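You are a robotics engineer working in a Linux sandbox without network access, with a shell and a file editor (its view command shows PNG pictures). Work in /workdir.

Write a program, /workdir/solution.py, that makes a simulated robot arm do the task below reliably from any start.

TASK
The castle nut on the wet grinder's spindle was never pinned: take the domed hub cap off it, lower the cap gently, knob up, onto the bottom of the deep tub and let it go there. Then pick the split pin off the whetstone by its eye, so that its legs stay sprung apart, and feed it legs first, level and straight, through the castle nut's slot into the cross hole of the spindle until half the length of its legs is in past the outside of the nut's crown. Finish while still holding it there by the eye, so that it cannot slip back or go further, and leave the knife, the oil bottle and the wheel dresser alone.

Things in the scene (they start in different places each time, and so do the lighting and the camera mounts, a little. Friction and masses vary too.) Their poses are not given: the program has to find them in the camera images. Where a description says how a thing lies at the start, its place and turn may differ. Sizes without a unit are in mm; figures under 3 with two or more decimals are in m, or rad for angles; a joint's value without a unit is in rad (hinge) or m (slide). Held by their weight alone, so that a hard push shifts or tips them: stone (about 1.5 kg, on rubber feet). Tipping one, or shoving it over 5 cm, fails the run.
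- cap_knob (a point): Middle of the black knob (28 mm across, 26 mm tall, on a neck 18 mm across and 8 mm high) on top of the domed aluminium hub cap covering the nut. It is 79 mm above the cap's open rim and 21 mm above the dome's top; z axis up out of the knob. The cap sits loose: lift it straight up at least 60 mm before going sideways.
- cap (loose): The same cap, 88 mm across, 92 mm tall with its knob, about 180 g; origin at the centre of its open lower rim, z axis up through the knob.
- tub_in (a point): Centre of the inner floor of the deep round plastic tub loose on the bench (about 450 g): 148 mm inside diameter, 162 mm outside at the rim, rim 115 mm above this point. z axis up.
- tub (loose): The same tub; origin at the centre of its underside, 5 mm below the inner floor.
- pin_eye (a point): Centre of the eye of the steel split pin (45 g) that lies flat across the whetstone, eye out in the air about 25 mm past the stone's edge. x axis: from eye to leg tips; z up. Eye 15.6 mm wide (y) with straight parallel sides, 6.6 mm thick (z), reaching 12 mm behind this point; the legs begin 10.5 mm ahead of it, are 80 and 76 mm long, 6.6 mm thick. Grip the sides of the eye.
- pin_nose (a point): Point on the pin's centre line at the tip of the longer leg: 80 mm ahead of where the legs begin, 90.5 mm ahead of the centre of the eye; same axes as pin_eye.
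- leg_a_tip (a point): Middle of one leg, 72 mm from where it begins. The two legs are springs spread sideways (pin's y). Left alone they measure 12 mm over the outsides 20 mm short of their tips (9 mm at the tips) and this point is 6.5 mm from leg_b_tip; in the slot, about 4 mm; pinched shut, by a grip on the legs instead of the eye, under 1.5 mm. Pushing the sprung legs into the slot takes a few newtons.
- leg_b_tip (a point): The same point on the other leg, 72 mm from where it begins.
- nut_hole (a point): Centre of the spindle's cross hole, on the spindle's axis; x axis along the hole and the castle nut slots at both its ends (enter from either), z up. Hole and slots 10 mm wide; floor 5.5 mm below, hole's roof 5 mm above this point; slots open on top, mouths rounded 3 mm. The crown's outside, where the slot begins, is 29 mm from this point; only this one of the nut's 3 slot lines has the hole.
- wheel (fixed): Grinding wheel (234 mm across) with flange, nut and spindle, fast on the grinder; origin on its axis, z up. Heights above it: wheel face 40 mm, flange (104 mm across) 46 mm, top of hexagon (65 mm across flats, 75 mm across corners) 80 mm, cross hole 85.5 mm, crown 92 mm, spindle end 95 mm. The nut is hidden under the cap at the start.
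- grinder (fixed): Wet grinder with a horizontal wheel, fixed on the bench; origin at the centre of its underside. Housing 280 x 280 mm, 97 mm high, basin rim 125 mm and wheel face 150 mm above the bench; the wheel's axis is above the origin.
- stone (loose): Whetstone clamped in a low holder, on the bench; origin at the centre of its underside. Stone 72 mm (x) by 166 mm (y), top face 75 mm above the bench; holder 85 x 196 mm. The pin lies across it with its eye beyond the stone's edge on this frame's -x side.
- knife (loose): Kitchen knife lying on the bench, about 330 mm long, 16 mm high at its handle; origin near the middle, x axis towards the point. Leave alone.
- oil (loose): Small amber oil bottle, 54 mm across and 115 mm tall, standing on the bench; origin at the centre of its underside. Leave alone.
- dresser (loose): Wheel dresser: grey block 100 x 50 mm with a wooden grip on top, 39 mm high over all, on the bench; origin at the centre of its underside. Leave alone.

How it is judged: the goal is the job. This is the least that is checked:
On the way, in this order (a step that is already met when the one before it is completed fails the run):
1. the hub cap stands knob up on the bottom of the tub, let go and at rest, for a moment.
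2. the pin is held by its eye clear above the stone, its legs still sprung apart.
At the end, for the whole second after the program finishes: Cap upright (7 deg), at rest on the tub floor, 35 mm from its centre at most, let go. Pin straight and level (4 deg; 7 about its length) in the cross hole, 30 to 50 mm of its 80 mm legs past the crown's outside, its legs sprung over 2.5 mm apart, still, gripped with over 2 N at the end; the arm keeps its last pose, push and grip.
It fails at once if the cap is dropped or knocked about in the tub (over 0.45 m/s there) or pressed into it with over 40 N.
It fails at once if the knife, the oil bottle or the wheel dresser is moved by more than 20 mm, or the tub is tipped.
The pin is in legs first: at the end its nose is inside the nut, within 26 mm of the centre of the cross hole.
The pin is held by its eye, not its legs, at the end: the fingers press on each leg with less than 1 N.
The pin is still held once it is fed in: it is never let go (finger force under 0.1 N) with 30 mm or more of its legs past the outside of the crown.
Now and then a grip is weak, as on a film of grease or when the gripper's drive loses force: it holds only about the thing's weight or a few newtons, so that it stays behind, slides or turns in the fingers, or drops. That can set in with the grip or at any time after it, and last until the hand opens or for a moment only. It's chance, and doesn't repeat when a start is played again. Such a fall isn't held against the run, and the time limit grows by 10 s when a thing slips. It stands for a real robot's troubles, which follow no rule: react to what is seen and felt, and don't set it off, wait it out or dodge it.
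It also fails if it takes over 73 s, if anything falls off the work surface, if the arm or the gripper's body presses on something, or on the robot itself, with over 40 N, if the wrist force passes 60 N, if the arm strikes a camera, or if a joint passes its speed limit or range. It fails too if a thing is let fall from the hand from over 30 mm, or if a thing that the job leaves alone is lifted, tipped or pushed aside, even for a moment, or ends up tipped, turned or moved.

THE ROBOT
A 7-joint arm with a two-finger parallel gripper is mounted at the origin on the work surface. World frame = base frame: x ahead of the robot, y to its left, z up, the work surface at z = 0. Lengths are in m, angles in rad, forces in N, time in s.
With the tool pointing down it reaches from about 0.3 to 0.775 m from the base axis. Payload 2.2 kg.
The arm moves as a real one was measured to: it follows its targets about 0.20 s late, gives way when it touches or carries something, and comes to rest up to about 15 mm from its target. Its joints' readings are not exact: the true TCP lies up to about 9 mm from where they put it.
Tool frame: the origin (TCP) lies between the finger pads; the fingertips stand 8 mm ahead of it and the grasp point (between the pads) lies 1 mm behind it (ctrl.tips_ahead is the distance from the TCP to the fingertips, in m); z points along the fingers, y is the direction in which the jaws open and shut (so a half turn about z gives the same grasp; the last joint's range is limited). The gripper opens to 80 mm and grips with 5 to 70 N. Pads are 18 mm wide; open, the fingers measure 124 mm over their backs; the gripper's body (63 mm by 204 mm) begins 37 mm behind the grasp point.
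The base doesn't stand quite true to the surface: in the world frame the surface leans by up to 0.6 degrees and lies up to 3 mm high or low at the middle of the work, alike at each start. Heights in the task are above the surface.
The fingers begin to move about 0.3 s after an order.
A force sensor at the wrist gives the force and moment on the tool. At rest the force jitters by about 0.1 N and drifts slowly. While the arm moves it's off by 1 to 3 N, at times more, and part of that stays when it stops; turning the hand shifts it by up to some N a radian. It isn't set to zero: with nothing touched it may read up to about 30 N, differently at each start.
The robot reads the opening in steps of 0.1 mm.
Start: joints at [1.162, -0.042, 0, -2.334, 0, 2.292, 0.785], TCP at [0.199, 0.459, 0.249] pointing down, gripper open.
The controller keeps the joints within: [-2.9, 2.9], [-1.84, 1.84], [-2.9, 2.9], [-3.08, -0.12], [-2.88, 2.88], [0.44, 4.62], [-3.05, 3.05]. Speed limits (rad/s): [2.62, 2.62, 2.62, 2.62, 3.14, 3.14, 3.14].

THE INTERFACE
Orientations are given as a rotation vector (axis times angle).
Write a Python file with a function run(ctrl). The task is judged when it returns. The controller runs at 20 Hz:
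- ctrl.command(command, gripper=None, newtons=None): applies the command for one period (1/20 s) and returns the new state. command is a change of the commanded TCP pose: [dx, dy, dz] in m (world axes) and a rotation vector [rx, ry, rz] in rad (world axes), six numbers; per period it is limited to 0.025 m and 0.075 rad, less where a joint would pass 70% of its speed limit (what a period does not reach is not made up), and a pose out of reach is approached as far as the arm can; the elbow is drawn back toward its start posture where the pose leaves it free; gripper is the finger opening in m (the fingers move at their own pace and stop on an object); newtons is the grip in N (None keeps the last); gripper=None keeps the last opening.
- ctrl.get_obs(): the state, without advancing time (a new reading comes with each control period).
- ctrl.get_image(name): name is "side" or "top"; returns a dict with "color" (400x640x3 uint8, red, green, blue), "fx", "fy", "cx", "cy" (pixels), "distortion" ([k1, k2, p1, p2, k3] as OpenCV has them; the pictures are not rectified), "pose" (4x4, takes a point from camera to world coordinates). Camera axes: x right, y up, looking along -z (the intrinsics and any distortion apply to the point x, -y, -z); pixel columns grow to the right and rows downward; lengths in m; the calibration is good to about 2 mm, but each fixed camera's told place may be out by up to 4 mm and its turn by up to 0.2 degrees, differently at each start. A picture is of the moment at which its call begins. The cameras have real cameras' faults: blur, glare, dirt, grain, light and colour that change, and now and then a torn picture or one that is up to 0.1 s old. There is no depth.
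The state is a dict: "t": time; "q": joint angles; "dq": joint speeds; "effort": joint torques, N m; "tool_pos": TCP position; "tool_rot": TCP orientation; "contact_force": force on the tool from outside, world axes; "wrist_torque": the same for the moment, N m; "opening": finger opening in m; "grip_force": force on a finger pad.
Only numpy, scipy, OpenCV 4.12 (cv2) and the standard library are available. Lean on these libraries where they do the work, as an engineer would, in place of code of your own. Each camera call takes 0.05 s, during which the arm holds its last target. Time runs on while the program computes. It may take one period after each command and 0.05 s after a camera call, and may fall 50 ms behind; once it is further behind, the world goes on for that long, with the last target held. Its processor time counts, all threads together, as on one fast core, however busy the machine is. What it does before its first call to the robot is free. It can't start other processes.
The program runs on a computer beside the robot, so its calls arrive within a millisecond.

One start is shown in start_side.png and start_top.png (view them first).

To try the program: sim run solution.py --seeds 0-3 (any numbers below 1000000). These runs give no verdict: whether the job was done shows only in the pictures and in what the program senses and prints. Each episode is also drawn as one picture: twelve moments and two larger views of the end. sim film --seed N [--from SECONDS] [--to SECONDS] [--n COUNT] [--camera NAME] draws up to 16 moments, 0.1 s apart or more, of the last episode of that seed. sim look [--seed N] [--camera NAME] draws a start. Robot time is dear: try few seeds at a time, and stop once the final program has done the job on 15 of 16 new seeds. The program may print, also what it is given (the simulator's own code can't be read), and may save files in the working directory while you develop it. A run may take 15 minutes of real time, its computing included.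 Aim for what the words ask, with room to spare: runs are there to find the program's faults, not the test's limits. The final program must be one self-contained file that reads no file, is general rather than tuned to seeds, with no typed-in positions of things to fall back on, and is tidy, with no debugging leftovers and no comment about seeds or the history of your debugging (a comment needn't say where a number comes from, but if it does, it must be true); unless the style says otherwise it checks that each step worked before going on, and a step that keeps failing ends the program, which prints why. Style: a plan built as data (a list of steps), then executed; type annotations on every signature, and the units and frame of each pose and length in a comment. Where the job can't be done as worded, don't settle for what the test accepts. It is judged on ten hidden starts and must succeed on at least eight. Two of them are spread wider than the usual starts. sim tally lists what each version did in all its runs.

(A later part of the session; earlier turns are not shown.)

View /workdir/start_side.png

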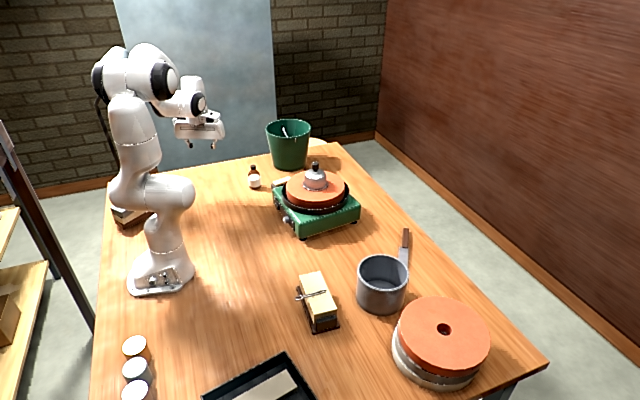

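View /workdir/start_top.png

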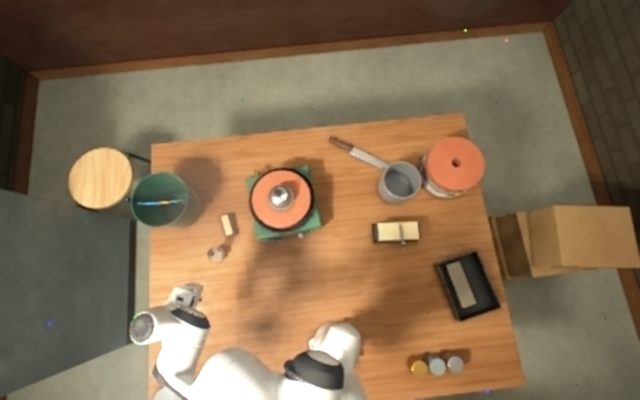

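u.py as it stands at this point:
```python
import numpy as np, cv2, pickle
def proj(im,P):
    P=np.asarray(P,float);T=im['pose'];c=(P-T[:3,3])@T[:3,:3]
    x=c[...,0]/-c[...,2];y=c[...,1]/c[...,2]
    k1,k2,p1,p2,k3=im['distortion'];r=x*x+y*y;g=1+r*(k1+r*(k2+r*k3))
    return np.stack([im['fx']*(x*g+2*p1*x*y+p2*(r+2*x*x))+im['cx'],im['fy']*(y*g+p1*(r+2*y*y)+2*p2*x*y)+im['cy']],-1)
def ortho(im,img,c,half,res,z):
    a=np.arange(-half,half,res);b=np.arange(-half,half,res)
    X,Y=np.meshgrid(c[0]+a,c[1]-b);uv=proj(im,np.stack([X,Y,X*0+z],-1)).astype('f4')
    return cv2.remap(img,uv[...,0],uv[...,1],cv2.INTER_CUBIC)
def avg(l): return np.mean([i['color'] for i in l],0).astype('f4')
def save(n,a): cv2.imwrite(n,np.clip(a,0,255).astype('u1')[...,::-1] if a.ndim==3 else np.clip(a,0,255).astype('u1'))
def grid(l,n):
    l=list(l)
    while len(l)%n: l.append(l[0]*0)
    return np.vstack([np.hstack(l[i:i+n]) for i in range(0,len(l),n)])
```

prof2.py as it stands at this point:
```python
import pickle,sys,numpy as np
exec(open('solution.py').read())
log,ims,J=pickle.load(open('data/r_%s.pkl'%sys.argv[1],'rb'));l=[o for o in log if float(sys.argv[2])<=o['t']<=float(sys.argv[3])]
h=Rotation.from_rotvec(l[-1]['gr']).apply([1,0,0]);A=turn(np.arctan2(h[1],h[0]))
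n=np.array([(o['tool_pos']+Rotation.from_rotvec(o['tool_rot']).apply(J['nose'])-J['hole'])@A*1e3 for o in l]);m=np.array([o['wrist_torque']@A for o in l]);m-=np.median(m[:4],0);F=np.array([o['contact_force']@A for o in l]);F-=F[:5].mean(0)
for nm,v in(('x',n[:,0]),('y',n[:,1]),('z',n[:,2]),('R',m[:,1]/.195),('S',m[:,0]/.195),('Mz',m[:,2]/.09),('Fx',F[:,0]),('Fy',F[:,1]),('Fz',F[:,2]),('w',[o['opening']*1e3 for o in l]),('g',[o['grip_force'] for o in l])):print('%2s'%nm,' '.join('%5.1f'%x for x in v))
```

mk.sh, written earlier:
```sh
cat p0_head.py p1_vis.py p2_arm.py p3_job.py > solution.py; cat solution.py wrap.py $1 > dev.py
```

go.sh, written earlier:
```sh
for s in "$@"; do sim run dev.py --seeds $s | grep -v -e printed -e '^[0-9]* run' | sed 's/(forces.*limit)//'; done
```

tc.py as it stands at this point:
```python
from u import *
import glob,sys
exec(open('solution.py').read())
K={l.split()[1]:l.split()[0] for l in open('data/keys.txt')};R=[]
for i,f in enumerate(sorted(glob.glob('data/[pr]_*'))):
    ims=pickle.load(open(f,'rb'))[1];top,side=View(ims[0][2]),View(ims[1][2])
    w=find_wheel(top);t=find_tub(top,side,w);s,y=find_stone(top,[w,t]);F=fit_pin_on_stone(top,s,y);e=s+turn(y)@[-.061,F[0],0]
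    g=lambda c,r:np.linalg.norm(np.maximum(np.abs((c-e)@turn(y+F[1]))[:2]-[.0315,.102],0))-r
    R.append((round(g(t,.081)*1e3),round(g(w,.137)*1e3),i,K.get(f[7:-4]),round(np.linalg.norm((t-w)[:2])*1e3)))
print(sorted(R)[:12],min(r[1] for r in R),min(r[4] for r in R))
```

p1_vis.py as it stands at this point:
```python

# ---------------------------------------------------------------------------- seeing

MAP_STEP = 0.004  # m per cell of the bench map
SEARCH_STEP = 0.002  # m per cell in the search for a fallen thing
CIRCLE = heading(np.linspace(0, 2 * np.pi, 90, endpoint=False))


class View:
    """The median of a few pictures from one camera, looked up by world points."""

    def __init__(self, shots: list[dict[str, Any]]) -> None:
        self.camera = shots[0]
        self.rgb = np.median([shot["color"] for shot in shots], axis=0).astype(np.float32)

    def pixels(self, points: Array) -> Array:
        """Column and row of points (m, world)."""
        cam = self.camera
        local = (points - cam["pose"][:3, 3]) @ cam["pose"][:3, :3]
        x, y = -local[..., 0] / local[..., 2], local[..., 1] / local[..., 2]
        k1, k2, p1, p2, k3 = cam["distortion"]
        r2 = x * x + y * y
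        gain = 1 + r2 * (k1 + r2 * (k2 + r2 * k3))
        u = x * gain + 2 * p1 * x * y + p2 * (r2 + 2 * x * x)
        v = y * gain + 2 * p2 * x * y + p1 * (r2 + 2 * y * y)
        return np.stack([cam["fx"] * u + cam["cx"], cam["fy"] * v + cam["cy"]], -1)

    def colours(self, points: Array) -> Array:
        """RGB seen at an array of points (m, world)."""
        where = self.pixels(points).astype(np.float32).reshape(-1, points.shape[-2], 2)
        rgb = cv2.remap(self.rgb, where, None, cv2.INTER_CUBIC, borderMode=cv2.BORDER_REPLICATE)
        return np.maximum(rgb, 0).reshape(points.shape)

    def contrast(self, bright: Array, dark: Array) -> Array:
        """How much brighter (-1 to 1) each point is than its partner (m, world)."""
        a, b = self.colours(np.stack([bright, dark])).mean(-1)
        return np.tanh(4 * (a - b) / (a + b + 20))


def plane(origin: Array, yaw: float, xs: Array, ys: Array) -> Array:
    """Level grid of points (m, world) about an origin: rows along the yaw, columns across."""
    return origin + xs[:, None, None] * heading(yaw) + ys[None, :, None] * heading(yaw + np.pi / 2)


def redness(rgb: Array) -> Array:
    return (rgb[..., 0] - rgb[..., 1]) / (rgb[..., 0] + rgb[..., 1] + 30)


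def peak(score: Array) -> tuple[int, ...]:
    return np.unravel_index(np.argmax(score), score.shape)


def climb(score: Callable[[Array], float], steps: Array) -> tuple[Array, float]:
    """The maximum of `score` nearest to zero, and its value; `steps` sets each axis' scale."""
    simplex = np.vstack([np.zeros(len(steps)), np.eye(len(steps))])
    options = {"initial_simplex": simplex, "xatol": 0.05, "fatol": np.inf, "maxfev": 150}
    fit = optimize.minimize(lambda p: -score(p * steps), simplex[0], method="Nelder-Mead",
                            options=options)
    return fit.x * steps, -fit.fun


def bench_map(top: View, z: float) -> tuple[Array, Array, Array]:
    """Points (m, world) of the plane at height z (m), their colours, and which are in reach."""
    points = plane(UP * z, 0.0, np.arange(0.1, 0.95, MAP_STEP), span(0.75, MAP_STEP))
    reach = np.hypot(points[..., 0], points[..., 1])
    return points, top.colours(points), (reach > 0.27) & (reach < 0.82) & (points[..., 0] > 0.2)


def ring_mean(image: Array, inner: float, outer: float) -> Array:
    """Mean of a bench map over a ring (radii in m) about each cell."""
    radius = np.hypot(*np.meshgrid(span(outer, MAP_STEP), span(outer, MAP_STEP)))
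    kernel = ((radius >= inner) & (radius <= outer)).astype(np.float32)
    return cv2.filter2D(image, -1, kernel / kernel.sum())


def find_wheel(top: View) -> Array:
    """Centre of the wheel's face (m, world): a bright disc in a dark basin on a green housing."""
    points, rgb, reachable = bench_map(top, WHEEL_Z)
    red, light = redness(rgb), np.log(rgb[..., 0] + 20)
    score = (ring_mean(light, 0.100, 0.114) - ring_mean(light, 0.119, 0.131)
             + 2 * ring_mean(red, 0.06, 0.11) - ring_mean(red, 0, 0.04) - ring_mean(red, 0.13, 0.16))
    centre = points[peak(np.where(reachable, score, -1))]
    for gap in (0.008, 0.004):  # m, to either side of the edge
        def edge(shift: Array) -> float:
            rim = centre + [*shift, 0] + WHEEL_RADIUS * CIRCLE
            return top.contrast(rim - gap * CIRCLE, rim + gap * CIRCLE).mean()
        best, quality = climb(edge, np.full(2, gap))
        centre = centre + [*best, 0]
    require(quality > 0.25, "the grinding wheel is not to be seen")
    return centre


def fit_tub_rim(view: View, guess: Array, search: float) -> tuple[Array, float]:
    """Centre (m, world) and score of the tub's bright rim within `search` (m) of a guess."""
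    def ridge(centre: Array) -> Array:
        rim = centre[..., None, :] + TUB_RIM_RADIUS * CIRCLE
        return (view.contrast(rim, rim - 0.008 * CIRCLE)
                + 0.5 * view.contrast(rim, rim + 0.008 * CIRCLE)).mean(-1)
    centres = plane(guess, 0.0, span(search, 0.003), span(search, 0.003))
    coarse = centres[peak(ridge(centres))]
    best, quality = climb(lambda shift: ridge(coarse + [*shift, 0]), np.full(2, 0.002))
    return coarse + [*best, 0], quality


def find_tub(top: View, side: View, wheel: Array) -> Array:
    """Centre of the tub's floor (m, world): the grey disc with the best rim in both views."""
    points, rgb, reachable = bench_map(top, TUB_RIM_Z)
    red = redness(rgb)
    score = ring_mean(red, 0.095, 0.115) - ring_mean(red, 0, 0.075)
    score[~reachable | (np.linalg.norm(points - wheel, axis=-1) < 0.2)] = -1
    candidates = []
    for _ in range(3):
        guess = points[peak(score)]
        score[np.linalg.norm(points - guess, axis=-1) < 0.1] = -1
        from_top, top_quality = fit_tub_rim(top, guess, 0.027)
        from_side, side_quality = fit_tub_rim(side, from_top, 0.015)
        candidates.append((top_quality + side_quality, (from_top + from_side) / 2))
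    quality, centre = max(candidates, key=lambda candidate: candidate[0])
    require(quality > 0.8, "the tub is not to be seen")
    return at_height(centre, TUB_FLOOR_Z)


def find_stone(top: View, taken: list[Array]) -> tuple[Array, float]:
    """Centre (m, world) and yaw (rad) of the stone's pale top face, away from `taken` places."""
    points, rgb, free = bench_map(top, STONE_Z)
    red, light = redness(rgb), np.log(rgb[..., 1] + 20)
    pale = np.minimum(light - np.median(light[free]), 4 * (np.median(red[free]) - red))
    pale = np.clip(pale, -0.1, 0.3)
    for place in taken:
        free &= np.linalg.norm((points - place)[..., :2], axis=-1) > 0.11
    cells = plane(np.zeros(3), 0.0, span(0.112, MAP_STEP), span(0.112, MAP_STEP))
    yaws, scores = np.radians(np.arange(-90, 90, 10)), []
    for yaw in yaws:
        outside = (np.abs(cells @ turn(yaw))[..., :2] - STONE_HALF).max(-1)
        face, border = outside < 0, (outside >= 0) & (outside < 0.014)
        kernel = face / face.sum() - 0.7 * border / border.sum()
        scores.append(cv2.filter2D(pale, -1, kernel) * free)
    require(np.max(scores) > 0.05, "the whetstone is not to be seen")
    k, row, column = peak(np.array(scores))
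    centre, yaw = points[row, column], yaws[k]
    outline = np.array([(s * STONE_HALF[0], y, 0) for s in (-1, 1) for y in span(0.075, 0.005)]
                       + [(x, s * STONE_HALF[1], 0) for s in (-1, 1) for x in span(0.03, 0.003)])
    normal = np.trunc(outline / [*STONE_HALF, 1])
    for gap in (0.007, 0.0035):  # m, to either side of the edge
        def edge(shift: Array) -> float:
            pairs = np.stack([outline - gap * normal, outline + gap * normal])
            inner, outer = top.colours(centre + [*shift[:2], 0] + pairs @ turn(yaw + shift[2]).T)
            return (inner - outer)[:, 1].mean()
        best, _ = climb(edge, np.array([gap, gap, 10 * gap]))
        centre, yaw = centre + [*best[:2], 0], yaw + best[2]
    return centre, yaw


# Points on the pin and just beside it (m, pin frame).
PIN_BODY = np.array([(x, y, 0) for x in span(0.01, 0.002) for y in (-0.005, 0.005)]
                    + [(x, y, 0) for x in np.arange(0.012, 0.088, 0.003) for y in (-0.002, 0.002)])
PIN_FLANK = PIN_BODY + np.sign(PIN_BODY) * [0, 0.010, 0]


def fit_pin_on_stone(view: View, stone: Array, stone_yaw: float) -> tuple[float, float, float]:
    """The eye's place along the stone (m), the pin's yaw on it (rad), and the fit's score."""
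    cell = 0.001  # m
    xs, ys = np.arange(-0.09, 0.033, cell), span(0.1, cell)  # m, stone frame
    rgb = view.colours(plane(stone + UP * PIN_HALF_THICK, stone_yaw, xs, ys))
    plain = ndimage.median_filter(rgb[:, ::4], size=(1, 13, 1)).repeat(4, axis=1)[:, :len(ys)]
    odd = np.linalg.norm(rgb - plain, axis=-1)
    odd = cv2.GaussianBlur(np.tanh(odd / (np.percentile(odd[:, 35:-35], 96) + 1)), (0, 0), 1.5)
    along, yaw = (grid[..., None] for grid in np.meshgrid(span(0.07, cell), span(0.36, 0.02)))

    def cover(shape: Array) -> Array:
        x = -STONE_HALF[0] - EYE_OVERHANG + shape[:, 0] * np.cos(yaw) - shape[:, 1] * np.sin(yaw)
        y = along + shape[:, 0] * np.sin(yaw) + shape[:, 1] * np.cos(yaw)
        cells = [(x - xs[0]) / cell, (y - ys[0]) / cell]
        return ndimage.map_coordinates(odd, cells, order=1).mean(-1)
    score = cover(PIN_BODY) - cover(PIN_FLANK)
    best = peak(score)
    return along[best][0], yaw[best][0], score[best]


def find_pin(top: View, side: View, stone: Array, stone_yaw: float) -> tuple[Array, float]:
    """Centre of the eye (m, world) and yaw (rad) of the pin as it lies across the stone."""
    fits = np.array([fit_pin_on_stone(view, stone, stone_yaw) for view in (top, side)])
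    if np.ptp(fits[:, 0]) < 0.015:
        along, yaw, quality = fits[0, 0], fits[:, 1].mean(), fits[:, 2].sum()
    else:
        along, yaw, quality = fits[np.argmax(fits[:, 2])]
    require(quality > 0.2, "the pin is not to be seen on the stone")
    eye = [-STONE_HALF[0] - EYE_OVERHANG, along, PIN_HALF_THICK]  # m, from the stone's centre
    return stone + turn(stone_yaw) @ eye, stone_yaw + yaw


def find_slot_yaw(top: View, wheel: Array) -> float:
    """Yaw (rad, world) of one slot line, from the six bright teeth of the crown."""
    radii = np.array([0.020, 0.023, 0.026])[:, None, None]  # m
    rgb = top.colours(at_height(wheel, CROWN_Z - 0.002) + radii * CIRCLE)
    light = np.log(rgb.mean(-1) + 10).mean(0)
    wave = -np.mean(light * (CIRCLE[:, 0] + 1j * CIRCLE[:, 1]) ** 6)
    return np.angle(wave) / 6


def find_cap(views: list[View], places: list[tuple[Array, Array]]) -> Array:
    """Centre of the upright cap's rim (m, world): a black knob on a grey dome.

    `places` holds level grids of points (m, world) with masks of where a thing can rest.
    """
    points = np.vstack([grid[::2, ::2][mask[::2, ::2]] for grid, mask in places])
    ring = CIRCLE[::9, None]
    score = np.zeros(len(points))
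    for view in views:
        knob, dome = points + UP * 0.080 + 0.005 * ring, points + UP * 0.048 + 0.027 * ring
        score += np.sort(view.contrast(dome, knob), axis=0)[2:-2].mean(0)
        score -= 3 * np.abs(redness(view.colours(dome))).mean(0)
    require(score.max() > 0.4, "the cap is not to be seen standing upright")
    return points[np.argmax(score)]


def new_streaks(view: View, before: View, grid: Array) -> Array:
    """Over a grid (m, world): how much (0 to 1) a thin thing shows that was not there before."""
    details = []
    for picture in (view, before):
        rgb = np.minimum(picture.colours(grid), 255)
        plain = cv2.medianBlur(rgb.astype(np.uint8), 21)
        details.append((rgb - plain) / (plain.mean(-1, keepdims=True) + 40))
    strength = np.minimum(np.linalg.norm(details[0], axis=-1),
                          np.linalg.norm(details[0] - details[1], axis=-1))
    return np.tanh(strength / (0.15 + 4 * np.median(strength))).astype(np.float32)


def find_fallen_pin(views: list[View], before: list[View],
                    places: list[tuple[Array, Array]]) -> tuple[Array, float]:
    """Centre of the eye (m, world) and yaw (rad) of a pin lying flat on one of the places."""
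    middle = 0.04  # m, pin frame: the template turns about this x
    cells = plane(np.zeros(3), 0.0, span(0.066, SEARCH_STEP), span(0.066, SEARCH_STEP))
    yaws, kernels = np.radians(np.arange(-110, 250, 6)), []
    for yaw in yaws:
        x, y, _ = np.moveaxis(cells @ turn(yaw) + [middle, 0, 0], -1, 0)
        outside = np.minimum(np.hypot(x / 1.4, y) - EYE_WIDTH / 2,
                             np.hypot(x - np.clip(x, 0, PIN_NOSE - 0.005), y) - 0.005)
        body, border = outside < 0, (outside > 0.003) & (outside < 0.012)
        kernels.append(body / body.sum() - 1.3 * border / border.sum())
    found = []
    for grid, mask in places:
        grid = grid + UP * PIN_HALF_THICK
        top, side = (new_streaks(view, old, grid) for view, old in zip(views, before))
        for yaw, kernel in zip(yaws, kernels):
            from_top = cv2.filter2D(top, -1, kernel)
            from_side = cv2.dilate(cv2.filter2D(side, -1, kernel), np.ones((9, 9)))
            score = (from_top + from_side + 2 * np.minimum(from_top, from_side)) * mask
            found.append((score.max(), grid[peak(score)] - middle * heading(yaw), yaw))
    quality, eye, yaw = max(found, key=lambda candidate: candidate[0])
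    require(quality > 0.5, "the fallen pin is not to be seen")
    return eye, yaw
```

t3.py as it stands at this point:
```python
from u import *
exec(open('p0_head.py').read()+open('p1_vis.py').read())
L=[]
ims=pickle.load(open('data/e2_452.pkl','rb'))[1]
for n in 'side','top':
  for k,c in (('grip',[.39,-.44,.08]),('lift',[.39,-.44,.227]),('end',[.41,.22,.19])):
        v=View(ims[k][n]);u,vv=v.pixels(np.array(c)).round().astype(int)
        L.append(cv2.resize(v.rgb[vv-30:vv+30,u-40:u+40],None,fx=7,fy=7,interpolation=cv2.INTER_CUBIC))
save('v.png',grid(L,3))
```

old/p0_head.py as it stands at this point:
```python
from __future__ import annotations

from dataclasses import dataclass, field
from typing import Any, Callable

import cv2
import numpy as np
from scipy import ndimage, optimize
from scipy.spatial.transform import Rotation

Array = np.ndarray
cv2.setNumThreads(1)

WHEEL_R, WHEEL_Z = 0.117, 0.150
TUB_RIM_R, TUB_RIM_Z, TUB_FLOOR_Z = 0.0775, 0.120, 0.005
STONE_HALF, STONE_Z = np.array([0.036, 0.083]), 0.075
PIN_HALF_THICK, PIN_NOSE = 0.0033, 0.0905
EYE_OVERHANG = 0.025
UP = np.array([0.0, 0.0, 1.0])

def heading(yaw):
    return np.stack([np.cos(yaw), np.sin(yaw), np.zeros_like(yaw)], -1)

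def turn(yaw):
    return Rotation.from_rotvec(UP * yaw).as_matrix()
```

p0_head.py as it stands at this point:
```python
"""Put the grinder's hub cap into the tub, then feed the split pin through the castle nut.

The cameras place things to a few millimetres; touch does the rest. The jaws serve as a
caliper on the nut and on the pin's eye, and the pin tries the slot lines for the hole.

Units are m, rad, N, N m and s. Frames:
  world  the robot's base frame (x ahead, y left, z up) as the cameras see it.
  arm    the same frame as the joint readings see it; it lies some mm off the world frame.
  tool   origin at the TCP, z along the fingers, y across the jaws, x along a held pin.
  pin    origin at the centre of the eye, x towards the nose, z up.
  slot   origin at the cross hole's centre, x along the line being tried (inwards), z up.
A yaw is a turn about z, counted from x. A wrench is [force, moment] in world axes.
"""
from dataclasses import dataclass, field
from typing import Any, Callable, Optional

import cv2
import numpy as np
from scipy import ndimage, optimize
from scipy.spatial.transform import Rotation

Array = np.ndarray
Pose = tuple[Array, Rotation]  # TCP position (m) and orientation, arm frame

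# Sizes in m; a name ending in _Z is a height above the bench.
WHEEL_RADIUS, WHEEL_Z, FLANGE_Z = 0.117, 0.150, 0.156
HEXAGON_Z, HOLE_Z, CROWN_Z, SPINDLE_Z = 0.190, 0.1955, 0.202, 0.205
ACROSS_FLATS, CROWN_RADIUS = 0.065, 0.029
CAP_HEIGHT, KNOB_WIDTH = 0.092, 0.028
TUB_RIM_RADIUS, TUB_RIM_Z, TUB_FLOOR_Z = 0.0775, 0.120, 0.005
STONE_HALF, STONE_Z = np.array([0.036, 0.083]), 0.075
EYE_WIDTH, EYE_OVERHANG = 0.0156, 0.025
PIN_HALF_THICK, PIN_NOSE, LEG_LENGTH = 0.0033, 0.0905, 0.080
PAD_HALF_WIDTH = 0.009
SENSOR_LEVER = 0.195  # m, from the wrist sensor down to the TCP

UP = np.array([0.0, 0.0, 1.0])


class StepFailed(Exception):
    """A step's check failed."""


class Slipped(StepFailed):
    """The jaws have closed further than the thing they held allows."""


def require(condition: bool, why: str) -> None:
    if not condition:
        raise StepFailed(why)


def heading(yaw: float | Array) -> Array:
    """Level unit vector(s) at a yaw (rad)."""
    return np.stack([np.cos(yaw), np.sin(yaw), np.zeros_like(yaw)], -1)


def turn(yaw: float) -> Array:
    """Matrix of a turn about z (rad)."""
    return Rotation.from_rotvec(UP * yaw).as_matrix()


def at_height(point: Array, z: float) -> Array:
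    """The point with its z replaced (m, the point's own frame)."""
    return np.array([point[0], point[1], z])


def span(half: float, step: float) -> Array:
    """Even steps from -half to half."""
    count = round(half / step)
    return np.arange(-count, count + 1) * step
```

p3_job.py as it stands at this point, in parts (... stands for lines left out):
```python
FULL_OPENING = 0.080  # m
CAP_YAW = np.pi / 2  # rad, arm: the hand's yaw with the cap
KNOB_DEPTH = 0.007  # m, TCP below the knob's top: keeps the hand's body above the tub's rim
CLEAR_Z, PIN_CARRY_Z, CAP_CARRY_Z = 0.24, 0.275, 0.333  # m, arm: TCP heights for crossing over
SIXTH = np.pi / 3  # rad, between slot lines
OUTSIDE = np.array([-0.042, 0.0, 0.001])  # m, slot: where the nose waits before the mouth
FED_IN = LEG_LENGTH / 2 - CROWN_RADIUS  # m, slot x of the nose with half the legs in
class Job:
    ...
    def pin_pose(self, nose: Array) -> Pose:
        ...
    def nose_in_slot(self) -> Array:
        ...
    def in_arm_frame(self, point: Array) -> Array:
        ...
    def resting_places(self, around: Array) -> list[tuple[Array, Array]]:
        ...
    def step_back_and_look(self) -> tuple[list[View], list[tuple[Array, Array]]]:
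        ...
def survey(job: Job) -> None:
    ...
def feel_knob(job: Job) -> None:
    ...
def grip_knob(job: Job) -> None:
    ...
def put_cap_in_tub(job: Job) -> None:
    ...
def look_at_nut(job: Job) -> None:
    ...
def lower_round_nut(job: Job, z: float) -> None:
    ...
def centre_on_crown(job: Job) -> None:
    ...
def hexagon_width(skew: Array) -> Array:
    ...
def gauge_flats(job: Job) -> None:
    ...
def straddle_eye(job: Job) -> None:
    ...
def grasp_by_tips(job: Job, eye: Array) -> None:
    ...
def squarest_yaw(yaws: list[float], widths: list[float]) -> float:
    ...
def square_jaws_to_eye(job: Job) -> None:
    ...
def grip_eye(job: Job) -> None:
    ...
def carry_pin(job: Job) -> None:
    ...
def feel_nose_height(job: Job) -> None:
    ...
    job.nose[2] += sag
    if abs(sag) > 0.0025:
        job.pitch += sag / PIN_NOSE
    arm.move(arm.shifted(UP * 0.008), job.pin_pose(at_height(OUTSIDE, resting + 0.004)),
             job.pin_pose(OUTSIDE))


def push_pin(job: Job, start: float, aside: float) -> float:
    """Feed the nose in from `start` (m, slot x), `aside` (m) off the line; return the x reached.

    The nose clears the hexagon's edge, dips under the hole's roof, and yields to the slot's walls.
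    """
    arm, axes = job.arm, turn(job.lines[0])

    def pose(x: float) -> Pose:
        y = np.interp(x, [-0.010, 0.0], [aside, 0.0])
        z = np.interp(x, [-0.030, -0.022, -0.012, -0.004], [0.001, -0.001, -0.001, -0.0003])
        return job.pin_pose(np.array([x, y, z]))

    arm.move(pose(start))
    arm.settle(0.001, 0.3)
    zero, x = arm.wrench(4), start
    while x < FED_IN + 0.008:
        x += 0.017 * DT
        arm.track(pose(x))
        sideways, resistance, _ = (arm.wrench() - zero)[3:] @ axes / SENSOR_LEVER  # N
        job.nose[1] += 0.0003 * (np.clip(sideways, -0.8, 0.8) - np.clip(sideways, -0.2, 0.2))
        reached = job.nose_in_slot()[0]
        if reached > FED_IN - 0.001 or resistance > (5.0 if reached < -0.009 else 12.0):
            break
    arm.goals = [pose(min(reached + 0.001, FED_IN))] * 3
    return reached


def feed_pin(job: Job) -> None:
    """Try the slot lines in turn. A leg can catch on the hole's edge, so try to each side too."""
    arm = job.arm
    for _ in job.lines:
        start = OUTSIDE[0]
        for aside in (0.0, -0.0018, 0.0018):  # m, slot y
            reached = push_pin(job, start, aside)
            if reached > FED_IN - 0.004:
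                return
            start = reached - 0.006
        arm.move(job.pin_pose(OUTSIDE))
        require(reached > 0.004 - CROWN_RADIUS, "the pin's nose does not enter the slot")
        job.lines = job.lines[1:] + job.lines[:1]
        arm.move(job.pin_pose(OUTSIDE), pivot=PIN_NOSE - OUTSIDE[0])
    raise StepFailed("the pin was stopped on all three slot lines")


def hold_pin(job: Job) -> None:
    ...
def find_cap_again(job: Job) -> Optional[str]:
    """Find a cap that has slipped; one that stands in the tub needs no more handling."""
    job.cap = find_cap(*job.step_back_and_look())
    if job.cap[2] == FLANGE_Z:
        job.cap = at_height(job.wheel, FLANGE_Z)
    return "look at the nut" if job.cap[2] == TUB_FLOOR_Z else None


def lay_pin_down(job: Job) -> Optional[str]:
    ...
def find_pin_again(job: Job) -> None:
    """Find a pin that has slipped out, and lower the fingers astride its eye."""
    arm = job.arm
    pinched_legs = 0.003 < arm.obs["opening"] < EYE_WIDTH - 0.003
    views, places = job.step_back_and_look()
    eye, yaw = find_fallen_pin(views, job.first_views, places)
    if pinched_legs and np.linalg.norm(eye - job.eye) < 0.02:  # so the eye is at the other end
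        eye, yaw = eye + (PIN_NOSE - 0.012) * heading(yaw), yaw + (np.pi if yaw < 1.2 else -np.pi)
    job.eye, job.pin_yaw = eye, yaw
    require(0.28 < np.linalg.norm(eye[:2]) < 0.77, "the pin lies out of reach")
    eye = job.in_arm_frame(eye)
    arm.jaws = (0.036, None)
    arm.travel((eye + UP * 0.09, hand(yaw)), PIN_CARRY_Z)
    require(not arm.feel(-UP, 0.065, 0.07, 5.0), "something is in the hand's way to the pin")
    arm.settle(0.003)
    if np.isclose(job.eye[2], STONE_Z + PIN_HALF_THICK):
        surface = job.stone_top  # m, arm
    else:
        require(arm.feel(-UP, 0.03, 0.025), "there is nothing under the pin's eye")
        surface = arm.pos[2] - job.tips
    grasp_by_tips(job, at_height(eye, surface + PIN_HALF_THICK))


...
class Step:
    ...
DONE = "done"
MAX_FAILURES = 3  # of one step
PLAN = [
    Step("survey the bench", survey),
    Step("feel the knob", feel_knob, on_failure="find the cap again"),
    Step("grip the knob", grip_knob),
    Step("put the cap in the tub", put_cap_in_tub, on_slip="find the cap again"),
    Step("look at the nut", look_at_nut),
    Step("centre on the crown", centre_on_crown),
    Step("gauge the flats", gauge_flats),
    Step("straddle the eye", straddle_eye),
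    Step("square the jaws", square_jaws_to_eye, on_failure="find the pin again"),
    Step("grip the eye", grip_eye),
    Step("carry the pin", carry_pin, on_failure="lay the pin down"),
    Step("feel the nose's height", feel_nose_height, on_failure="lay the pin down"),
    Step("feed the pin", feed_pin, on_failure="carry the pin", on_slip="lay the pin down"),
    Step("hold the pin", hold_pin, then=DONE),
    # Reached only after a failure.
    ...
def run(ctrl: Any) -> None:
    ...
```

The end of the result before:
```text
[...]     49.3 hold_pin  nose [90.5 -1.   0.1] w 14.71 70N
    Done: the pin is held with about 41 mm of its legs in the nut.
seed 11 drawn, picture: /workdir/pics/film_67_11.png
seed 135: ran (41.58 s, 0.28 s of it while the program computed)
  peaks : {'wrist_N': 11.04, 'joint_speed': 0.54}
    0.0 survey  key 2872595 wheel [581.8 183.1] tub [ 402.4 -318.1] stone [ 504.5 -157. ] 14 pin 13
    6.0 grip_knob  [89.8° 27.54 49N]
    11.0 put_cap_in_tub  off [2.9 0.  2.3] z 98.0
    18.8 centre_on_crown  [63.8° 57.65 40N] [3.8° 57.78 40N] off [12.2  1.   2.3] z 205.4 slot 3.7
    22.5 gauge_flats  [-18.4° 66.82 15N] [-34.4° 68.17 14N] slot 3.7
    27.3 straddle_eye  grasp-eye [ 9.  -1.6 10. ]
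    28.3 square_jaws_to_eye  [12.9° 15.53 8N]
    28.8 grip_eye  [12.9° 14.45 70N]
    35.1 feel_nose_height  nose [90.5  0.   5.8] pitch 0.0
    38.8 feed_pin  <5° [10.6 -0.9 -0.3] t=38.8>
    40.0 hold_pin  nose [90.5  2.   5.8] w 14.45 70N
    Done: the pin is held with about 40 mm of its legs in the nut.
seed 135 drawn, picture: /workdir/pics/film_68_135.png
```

```bash
cd /workdir; cat > tcap.py <<'E'
from u import *
import glob,sys,time
exec(open('solution.py').read())
Q=[]
def require(c,why):
    l=sys._getframe(1).f_locals
    if 'ring' in l:Q.append(l['score'].max())
out=[]
for i,f in enumerate(sorted(glob.glob('data/[pr]_*'))):
    ims=pickle.load(open(f,'rb'))[1];top,side=View(ims[0][2]),View(ims[1][2])
    j=Job(None,0,None);j.wheel=w=find_wheel(top);j.tub=t=find_tub(top,side,w);j.stone,j.stone_yaw=find_stone(top,[w,t])
    t0=time.process_time();c=find_cap([top,side],j.resting_places(w));dt=time.process_time()-t0;s='%d nut %.0f q%.2f'%(i,np.linalg.norm(c-at_height(w,FLANGE_Z))*1e3,Q[-1])
    c=find_cap([top,side],j.resting_places(t*[1,0,0]+[0,-.25,0]));s+=' none q%.2f'%Q[-1]
    if ims[-1][0]=='end' and len(ims)>4: c=find_cap([View(ims[-1][2]),View(ims[-2][2])],j.resting_places(t));s+=' tub %.0f q%.2f'%(np.linalg.norm(c-t)*1e3,Q[-1])
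    out.append(s)
print(' | '.join(out),dt)
E
python3 tcap.py
cat > inj.py <<'E'
def inject(job, delay, dur, jaws):
    c=job.arm.ctrl;t0=job.arm.obs['t']+delay
    class W:
        get_image=staticmethod(c.get_image);over=False
        def command(s,cmd,g,n):
            t=job.arm.obs['t']
            if t>t0 and g: s.over=True
            return c.command(cmd,*(jaws if t0<=t<t0+dur and not s.over else (g,n)))
    job.arm.ctrl=W()
def HOOK(n, job):
    if n in FAULTS: inject(job,*FAULTS.pop(n))
E
(cat inj.py; echo "FAULTS={'put_cap_in_tub':(0,.5,(.034,50)),'carry_pin':(.8,.6,(.01535,5))}") > h.py; sh mk.sh h.py; sh go.sh 0-0
python3 prof2.py 2963952 44.3 45.55
```

```text
0 nut 0 q1.73 none q1.00 | 1 nut 0 q1.71 none q1.42 | 2 nut 4 q1.59 none q0.86 | 3 nut 4 q1.54 none q0.95 | 4 nut 0 q1.85 none q1.03 | 5 nut 6 q1.70 none q1.10 | 6 nut 0 q1.90 none q1.15 | 7 nut 0 q1.86 none q1.23 | 8 nut 105 q1.46 none q0.90 | 9 nut 0 q1.69 none q0.83 | 10 nut 4 q1.65 none q1.00 | 11 nut 6 q1.51 none q1.08 | 12 nut 4 q1.62 none q1.02 | 13 nut 0 q1.78 none q1.32 | 14 nut 8 q1.41 none q1.01 | 15 nut 4 q1.72 none q1.32 | 16 nut 4 q1.49 none q0.84 | 17 nut 4 q1.57 none q0.93 | 18 nut 0 q1.64 none q0.91 | 19 nut 0 q1.72 none q0.86 | 20 nut 4 q1.76 none q1.02 | 21 nut 0 q1.83 none q0.77 | 22 nut 6 q1.60 none q0.80 | 23 nut 0 q1.67 none q0.78 | 24 nut 4 q1.54 none q0.87 | 25 nut 0 q1.67 none q0.96 | 26 nut 4 q1.64 none q1.29 | 27 nut 0 q1.87 none q1.24 | 28 nut 4 q1.52 none q0.94 | 29 nut 0 q1.48 none q0.81 | 30 nut 0 q1.67 none q1.19 | 31 nut 4 q1.63 none q0.89 | 32 nut 4 q1.70 none q1.32 | 33 nut 4 q1.68 none q0.99 | 34 nut 0 q1.78 none q1.09 | 35 nut 0 q1.69 none q1.13 | 36 nut 0 q1.71 none q1.10 | 37 nut 6 q1.55 none q1.01 | 38 nut 4 q1.85 none q1.34 | 39 nut 0 q1.51 none q0.95 | 40 nut 4 q1.76 none q0.98 tub 195 q1.39 | 41 nut 0 q1.71 none q1.25 tub 9 q1.40 | 42 nut 0 q1.76 none q1.20 tub 4 q1.58 | 43 nut 0 q1.74 none q1.05 tub 0 q1.51 | 44 nut 265 q1.31 none q1.29 tub 0 q1.85 | 45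 nut 0 q1.84 none q1.29 tub 0 q1.88 | 46 nut 4 q1.66 none q0.93 tub 0 q1.19 | 47 nut 0 q1.86 none q1.23 tub 4 q1.53 | 48 nut 4 q1.86 none q1.59 tub 115 q1.53 | 49 nut 0 q1.61 none q1.13 tub 4 q0.86 | 50 nut 6 q1.37 none q1.31 tub 4 q1.45 | 51 nut 4 q1.50 none q1.04 tub 9 q1.56 | 52 nut 4 q1.68 none q1.12 tub 0 q1.46 0.05560970599999848
seed 0: ran (38.22 s, 0.47 s of it while the program computed)
  peaks : {'wrist_N': 8.22, 'joint_speed': 0.44}
    0.0 survey  key 2831812 wheel [583.8 103.7] tub [ 500.3 -415.3] stone [ 605.2 -188.6] -23 pin -23
    6.2 grip_knob  [90.0° 27.13 50N]
    7.2 s, put the cap in the tub: it slipped in the fingers
    16.4 s, feel the knob: the knob is not under the fingers
    26.5 s, feel the knob: the knob is not under the fingers
    36.6 s, feel the knob: the knob is not under the fingers
    Giving up: could not feel the knob.
seed 0 drawn, picture: /workdir/pics/film_69_0.png
 x -30.6 -29.7 -29.0 -28.3 -27.6 -26.7 -25.7 -24.9 -24.0 -23.3 -22.5 -21.7 -20.9 -20.1 -19.2 -18.3 -17.4 -16.7 -16.0 -15.2 -14.7 -14.7 -14.7 -14.6 -14.5 -14.4
 y  -2.4  -2.4  -2.3  -2.2  -2.2  -2.3  -2.3  -2.2  -2.1  -2.1  -2.1  -1.9  -1.7  -1.5  -1.6  -1.7  -1.7  -1.5  -1.3  -1.3  -1.4  -1.4  -1.3  -1.0  -1.0  -1.1
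 z   1.0   0.9   0.8   0.5   0.2   0.0  -0.1  -0.3  -0.5  -0.7  -0.9  -1.1  -1.0  -1.0  -0.9  -0.8  -0.8  -0.9  -0.9  -0.9  -1.1  -1.3  -1.4  -1.4  -1.4  -1.5
 R  -0.0  -0.0   0.0   0.1   0.1   0.1   0.0  -0.0  -0.0   0.2   0.2   0.1   0.1   0.1   0.1   0.1   0.1   0.2   0.2   0.2   2.4   2.7   3.2   4.3   5.0   5.5
 S   0.0   0.0  -0.0  -0.0  -0.0  -0.0   0.0  -0.0   0.0   0.1   0.2   0.2   0.2   0.2   0.2   0.3   0.3   0.3   0.2   0.3   0.1   0.2  -0.1  -0.1  -0.3  -0.3
Mz  -0.1   0.0  -0.0   0.0  -0.0  -0.0  -0.0   0.1  -0.0   0.1   0.1   0.1   0.1   0.2   0.2   0.2   0.2   0.2   0.2   0.2   0.3   0.2   0.1   0.0  -0.0   0.0
Fx   0.2   0.0   0.1  -0.1  -0.2  -0.6  -0.3   0.4   0.1   0.4   0.3   0.3   0.5   0.2   0.2   0.3   0.3   0.1  -0.0  -0.2  -1.9  -2.3  -2.8  -3.9  -4.2  -4.6
Fy  -0.1   0.1   0.3  -0.1  -0.2   0.3   0.4   0.4   0.2   1.0   0.6   0.3   0.4   0.6   0.2   0.8   0.9   0.5   0.2   0.3   0.3   0.4   0.3  -0.0  -0.1  -0.4
Fz   0.4   0.1   0.1  -0.2  -0.4   0.0   0.6  -0.0  -0.5  -0.2  -0.2  -0.3  -0.7  -0.6  -0.5  -0.3  -0.2  -0.2  -0.6  -0.4   0.2   0.2  -0.0   0.4  -0.0   0.3
 w  14.7  14.7  14.7  14.7  14.7  14.7  14.7  14.7  14.7  14.7  14.7  14.7  14.7  14.7  14.7  14.7  14.7  14.7  14.7  14.7  14.7  14.7  14.7  14.7  14.7  14.7
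 g  69.9  69.9  69.9  69.9  69.9  69.9  69.9  69.9  69.9  69.9  69.9  69.9  69.9  69.9  69.9  69.9  69.9  69.9  69.9  69.9  69.9  69.9  69.9  69.9  69.9  69.9
```

```bash
cd /workdir; cat > h.py <<'E'
def HOOK(n, job):
    global FED_IN
    if n!='feed_pin': return
    a=job.arm
    push_pin(job,OUTSIDE[0],0);a.move(job.pin_pose(OUTSIDE));job.lines=job.lines[1:]+job.lines[:1];a.move(job.pin_pose(OUTSIDE),pivot=.13)
    a.move(job.pin_pose(at_height(OUTSIDE,.022)),job.pin_pose(np.array([-.006,0,.022])));a.settle();job.nose[1]=0;feel_nose_height(job);print('again',job.nose*1e3,job.pitch)
    FED_IN=-.007;n0=job.nose.copy();st=OUTSIDE[0]
    for dy,dz in (0,0),(0,2),(0,-2),(1.8,0),(-1.8,0),(0,4),(0,-3.5),(3,0),(-3,0),(0,0):
        job.nose=n0-[0,0,dz*1e-3];r=push_pin(job,st,dy*1e-3);print(dy,dz,round(r*1e3,1),round(job.nose[1]*1e3,1),a.obs['t']);st=-.024
    raise SystemExit
E
sh mk.sh h.py; sh go.sh 11-11 | tail -22
```

```text
  peaks : {'wrist_N': 13.99, 'joint_speed': 0.51}
    0.0 survey  key 2963952 wheel [626.4  93.7] tub [ 534.6 -152.5] stone [ 446.  -393.3] 1 pin -6
    6.2 grip_knob  [90.1° 27.54 49N]
    10.6 put_cap_in_tub  off [3.8 0.  3.1] z 97.6
    17.6 centre_on_crown  [91.5° 58.05 40N] [31.4° 58.05 40N] off [12.9 -3.3  3.1] z 206.4 slot 31.6
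    21.4 gauge_flats  [9.6° 68.98 14N] [-6.5° 66.15 15N] slot 31.6
    27.8 straddle_eye  grasp-eye [12.4 -0.6  6.8]
    29.1 square_jaws_to_eye  [-6.2° 15.53 8N]
    29.6 grip_eye  [-6.1° 14.71 70N]
    36.1 feel_nose_height  nose [90.5  0.   0.1] pitch 0.0
    again [90.5  0.   1.5] 0.0
    0 0 -7.8 -0.3 46.5
    0 2 -14.6 0.2 48.05
    0 -2 -7.7 0.2 49.8
    1.8 0 -7.9 0.1 51.45
    -1.8 0 -7.6 0.1 53.3
    0 4 -14.8 -0.1 54.9
    0 -3.5 -7.8 0.1 56.6
    3 0 -7.1 -0.3 58.3
    -3 0 -7.8 0.7 60.2
    0 0 -7.9 0.4 61.85
seed 11 drawn, picture: /workdir/pics/film_70_11.png
```

```bash
cd /workdir; python3 - <<'E'
def sub(s,a,b):
    assert s.count(a)==1,a; return s.replace(a,b)
s=open('p1_vis.py').read()
a=s.index('def find_cap');b=s.index('def new_streaks')
s=s[:a]+'''def find_cap(views: list[View], before: list[View], was_at: Array, places: list[Place]) -> Array:
    """Centre of the upright cap's rim (m, world), by how it looked at `was_at` (m, world)."""
    points = np.vstack([grid[::2, ::2][mask[::2, ::2]] for grid, mask in places])
    rings = ((0.004, 0.082), (0.008, 0.078), (0.022, 0.054), (0.032, 0.044))  # radius, height in m
    surface = np.vstack([radius * CIRCLE[::9] + UP * z for radius, z in rings])[:, None]
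    moved = np.linalg.norm(points - was_at, axis=-1) > 0.015
    score = np.zeros(len(points))
    for view, old in zip(views, before):
        now, then = view.colours(points + surface), old.colours(points + surface)
        model, seen = (stats.zscore(rgb.mean(-1)) for rgb in (old.colours(was_at + surface), now))
        change = np.abs(now - then * np.median(now) / np.median(then)).mean((0, 2))
        unchanged = np.maximum(1 - 5 * change / (now.mean((0, 2)) + 10), 0)
        tint = np.abs(redness(now)).mean(0)
        score += np.nan_to_num(model * seen).mean(0) - 2 * tint - unchanged * moved
    require(score.max() > 0.5, "the cap is not to be seen standing upright")
    return points[np.argmax(score)]


'''+s[b:]
s=sub(s,"places: list[tuple[Array, Array]]) -> tuple","places: list[Place]) -> tuple")
open('p1_vis.py','w').write(s)
s=open('p0_head.py').read()
s=sub(s,"ndimage, optimize","ndimage, optimize, stats")
s=sub(s,"\n# Sizes in m","Place = tuple[Array, Array]  # level grid of points (m, world), and where on it a thing can rest\n\n# Sizes in m")
open('p0_head.py','w').write(s)
s=open('p3_job.py').read()
s=s.replace("list[tuple[Array, Array]]","list[Place]")
s=sub(s,'''    job.cap = find_cap(*job.step_back_and_look())
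    if job.cap[2] == FLANGE_Z:
        job.cap = at_height(job.wheel, FLANGE_Z)
''','''    views, places = job.step_back_and_look()
    on_nut = at_height(job.wheel, FLANGE_Z)  # m, world
    cap = find_cap(views, job.first_views, on_nut, places)
    job.cap = on_nut if cap[2] == FLANGE_Z else cap
''')
s=sub(s,"start: float, aside: float","start: float, dip: float")
s=sub(s,'''"""Feed the nose in from `start` (m, slot x), `aside` (m) off the line; return the x reached.

    The nose clears the hexagon's edge, dips under the hole's roof, and yields to the slot's walls.
''','''"""Feed the nose in from `start` (m, slot x) and return the x reached.

    The nose clears the hexagon's edge, sinks by `dip` (m) to pass under the hole's roof,
    and yields to the slot's walls.
''')
s=sub(s,'''        y = np.interp(x, [-0.010, 0.0], [aside, 0.0])
        z = np.interp(x, [-0.030, -0.022, -0.012, -0.004], [0.001, -0.001, -0.001, -0.0003])
        return job.pin_pose(np.array([x, y, z]))

    arm.move(pose(start))
''','''        z = np.interp(x, [-0.030, -0.022, -0.010, -0.002], [OUTSIDE[2], -dip, -dip, -0.0007])
        return job.pin_pose(np.array([x, 0, z]))

    arm.move(pose(start))
''')
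s=sub(s,"        if reached > FED_IN - 0.001 or resistance > (5.0 if reached < -0.009 else 12.0):","        limit = np.interp(reached, [-0.025, -0.023, -0.012, -0.009], [6.0, 3.5, 3.5, 12.0])  # N\n        if reached > FED_IN - 0.001 or resistance > limit:")
s=sub(s,"A leg can catch on the hole's edge, so try to each side too.","The nose can catch on the hole's roof, so try lower down too.")
s=sub(s,'''for aside in (0.0, -0.0018, 0.0018):  # m, slot y
            reached = push_pin(job, start, aside)''','''for dip in (0.0024, 0.0048):  # m
            reached = push_pin(job, start, dip)''')
open('p3_job.py','w').write(s)
s=open('tcap.py').read().replace("'ring'","'rings'").replace("find_cap([top,side],","find_cap([top,side],[top,side],at_height(w,FLANGE_Z),").replace("View(ims[-2][2])],","View(ims[-2][2])],[top,side],at_height(w,FLANGE_Z),")
open('tcap.py','w').write(s)
E
sh mk.sh; python3 tcap.py
```

```text
0 nut 0 q1.72 none q-0.88 | 1 nut 0 q1.92 none q-0.83 | 2 nut 0 q1.89 none q-1.09 | 3 nut 0 q1.78 none q-0.84 | 4 nut 0 q1.78 none q-0.90 | 5 nut 0 q1.86 none q-0.91 | 6 nut 0 q1.97 none q-0.88 | 7 nut 0 q1.87 none q-0.92 | 8 nut 0 q1.94 none q-1.17 | 9 nut 0 q1.87 none q-0.75 | 10 nut 0 q1.86 none q-1.26 | 11 nut 0 q1.89 none q-1.01 | 12 nut 0 q1.28 none q-1.19 | 13 nut 0 q1.59 none q-0.99 | 14 nut 0 q1.82 none q-1.09 | 15 nut 0 q1.85 none q-1.15 | 16 nut 0 q1.67 none q-0.83 | 17 nut 0 q1.83 none q-0.94 | 18 nut 0 q1.81 none q-0.84 | 19 nut 0 q1.77 none q-0.92 | 20 nut 0 q1.83 none q-1.24 | 21 nut 0 q1.80 none q-1.09 | 22 nut 0 q1.71 none q-0.81 | 23 nut 0 q1.81 none q-0.99 | 24 nut 0 q1.77 none q-0.80 | 25 nut 0 q1.79 none q-0.73 | 26 nut 0 q1.88 none q-1.32 | 27 nut 0 q1.87 none q-0.77 | 28 nut 0 q1.81 none q-0.89 | 29 nut 0 q1.92 none q-0.78 | 30 nut 0 q1.88 none q-0.99 | 31 nut 0 q1.82 none q-1.23 | 32 nut 0 q1.80 none q-0.98 | 33 nut 0 q1.91 none q-0.76 | 34 nut 0 q1.90 none q-0.97 | 35 nut 0 q1.91 none q-0.76 | 36 nut 0 q1.41 none q-0.95 | 37 nut 0 q1.80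 none q-0.82 | 38 nut 0 q1.88 none q-0.73 | 39 nut 0 q1.68 none q-0.75 | 40 nut 0 q1.84 none q-0.98 tub 228 q1.02 | 41 nut 0 q1.84 none q-0.86 tub 8 q1.42 | 42 nut 0 q1.70 none q-0.96 tub 4 q1.41 | 43 nut 4 q1.78 none q-1.05 tub 305 q0.76 | 44 nut 0 q1.73 none q-0.86 tub 337 q0.67 | 45 nut 0 q1.94 none q-0.91 tub 6 q1.49 | 46 nut 0 q1.86 none q-1.03 tub 9 q0.81 | 47 nut 0 q1.87 none q-0.92 tub 4 q1.51 | 48 nut 0 q1.80 none q-0.87 tub 4 q1.07 | 49 nut 0 q1.57 none q-0.61 | 50 nut 0 q1.91 none q-1.24 tub 4 q1.15 | 51 nut 0 q1.45 none q-0.96 tub 4 q1.25 | 52 nut 0 q1.81 none q-1.07 tub 4 q1.20 0.21576294300000143
<string>:283: RuntimeWarning: Precision loss occurred in moment calculation due to catastrophic cancellation. This occurs when the data are nearly identical. Results may be unreliable.
<string>:283: RuntimeWarning: Precision loss occurred in moment calculation due to catastrophic cancellation. This occurs when the data are nearly identical. Results may be unreliable.
<string>:283: RuntimeWarning: Precision loss occurred in moment calculation due to catastrophic cancellation. This occurs when the data are nearly identical. Results may be unreliable.
<string>:283: RuntimeWarning: Precision loss occurred in moment calculation due to catastrophic cancellation. This occurs when the data are nearly identical. Results may be unreliable.
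<string>:283: RuntimeWarning: Precision loss occurred in moment calculation due to catastrophic cancellation. This occurs when the data are nearly identical. Results may be unreliable.
<string>:283: RuntimeWarning: Precision loss occurred in moment calculation due to catastrophic cancellation. This occurs when the data are nearly identical. Results may be unreliable.
<string>:283: RuntimeWarning: Precision loss occurred in moment calculation due to catastrophic cancellation. This occurs when the data are nearly identical. Results may be unreliable.
<string>:283: RuntimeWarning: Precision loss occurred in moment calculation due to catastrophic cancellation. This occurs when the data are nearly identical. Results may be unreliable.
<string>:283: RuntimeWarning: Precision loss occurred in moment calculation due to catastrophic cancellation. This occurs when the data are nearly identical. Results may be unreliable.
<string>:283: RuntimeWarning: Precision loss occurred in moment calculation due to catastrophic cancellation. This occurs when the data are nearly identical. Results may be unreliable.
<string>:283: RuntimeWarning: Precision loss occurred in moment calculation due to catastrophic cancellation. This occurs when the data are nearly identical. Results may be unreliable.
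<string>:283: RuntimeWarning: Precision loss occurred in moment calculation due to catastrophic cancellation. This occurs when the data are nearly identical. Results may be unreliable.
<string>:283: RuntimeWarning: Precision loss occurred in moment calculation due to catastrophic cancellation. This occurs when the data are nearly identical. Results may be unreliable.
<string>:283: RuntimeWarning: Precision loss occurred in moment calculation due to catastrophic cancellation. This occurs when the data are nearly identical. Results may be unreliable.
<string>:283: RuntimeWarning: Precision loss occurred in moment calculation due to catastrophic cancellation. This occurs when the data are nearly identical. Results may be unreliable.
<string>:283: RuntimeWarning: Precision loss occurred in moment calculation due to catastrophic cancellation. This occurs when the data are nearly identical. Results may be unreliable.
<string>:283: RuntimeWarning: Precision loss occurred in moment calculation due to catastrophic cancellation. This occurs when the data are nearly identical. Results may be unreliable.
<string>:283: RuntimeWarning: Precision loss occurred in moment calculation due to catastrophic cancellation. This occurs when the data are nearly identical. Results may be unreliable.
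<string>:283: RuntimeWarning: Precision loss occurred in moment calculation due to catastrophic cancellation. This occurs when the data are nearly identical. Results may be unreliable.
<string>:283: RuntimeWarning: Precision loss occurred in moment calculation due to catastrophic cancellation. This occurs when the data are nearly identical. Results may be unreliable.
<string>:283: RuntimeWarning: Precision loss occurred in moment calculation due to catastrophic cancellation. This occurs when the data are nearly identical. Results may be unreliable.
<string>:283: RuntimeWarning: Precision loss occurred in moment calculation due to catastrophic cancellation. This occurs when the data are nearly identical. Results may be unreliable.
<string>:283: RuntimeWarning: Precision loss occurred in moment calculation due to catastrophic cancellation. This occurs when the data are nearly identical. Results may be unreliable.
<string>:283: RuntimeWarning: Precision loss occurred in moment calculation due to catastrophic cancellation. This occurs when the data are nearly identical. Results may be unreliable.
<string>:283: RuntimeWarning: Precision loss occurred in moment calculation due to catastrophic cancellation. This occurs when the data are nearly identical. Results may be unreliable.
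<string>:283: RuntimeWarning: Precision loss occurred in moment calculation due to catastrophic cancellation. This occurs when the data are nearly identical. Results may be unreliable.
<string>:283: RuntimeWarning: Precision loss occurred in moment calculation due to catastrophic cancellation. This occurs when the data are nearly identical. Results may be unreliable.
<string>:283: RuntimeWarning: Precision loss occurred in moment calculation due to catastrophic cancellation. This occurs when the data are nearly identical. Results may be unreliable.
<string>:283: RuntimeWarning: Precision loss occurred in moment calculation due to catastrophic cancellation. This occurs when the data are nearly identical. Results may be unreliable.
<string>:283: RuntimeWarning: Precision loss occurred in moment calculation due to catastrophic cancellation. This occurs when the data are nearly identical. Results may be unreliable.
<string>:283: RuntimeWarning: Precision loss occurred in moment calculation due to catastrophic cancellation. This occurs when the data are nearly identical. Results may be unreliable.
<string>:283: RuntimeWarning: Precision loss occurred in moment calculation due to catastrophic cancellation. This occurs when the data are nearly identical. Results may be unreliable.
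<string>:283: RuntimeWarning: Precision loss occurred in moment calculation due to catastrophic cancellation. This occurs when the data are nearly identical. Results may be unreliable.
<string>:283: RuntimeWarning: Precision loss occurred in moment calculation due to catastrophic cancellation. This occurs when the data are nearly identical. Results may be unreliable.
<string>:283: RuntimeWarning: Precision loss occurred in moment calculation due to catastrophic cancellation. This occurs when the data are nearly identical. Results may be unreliable.
```

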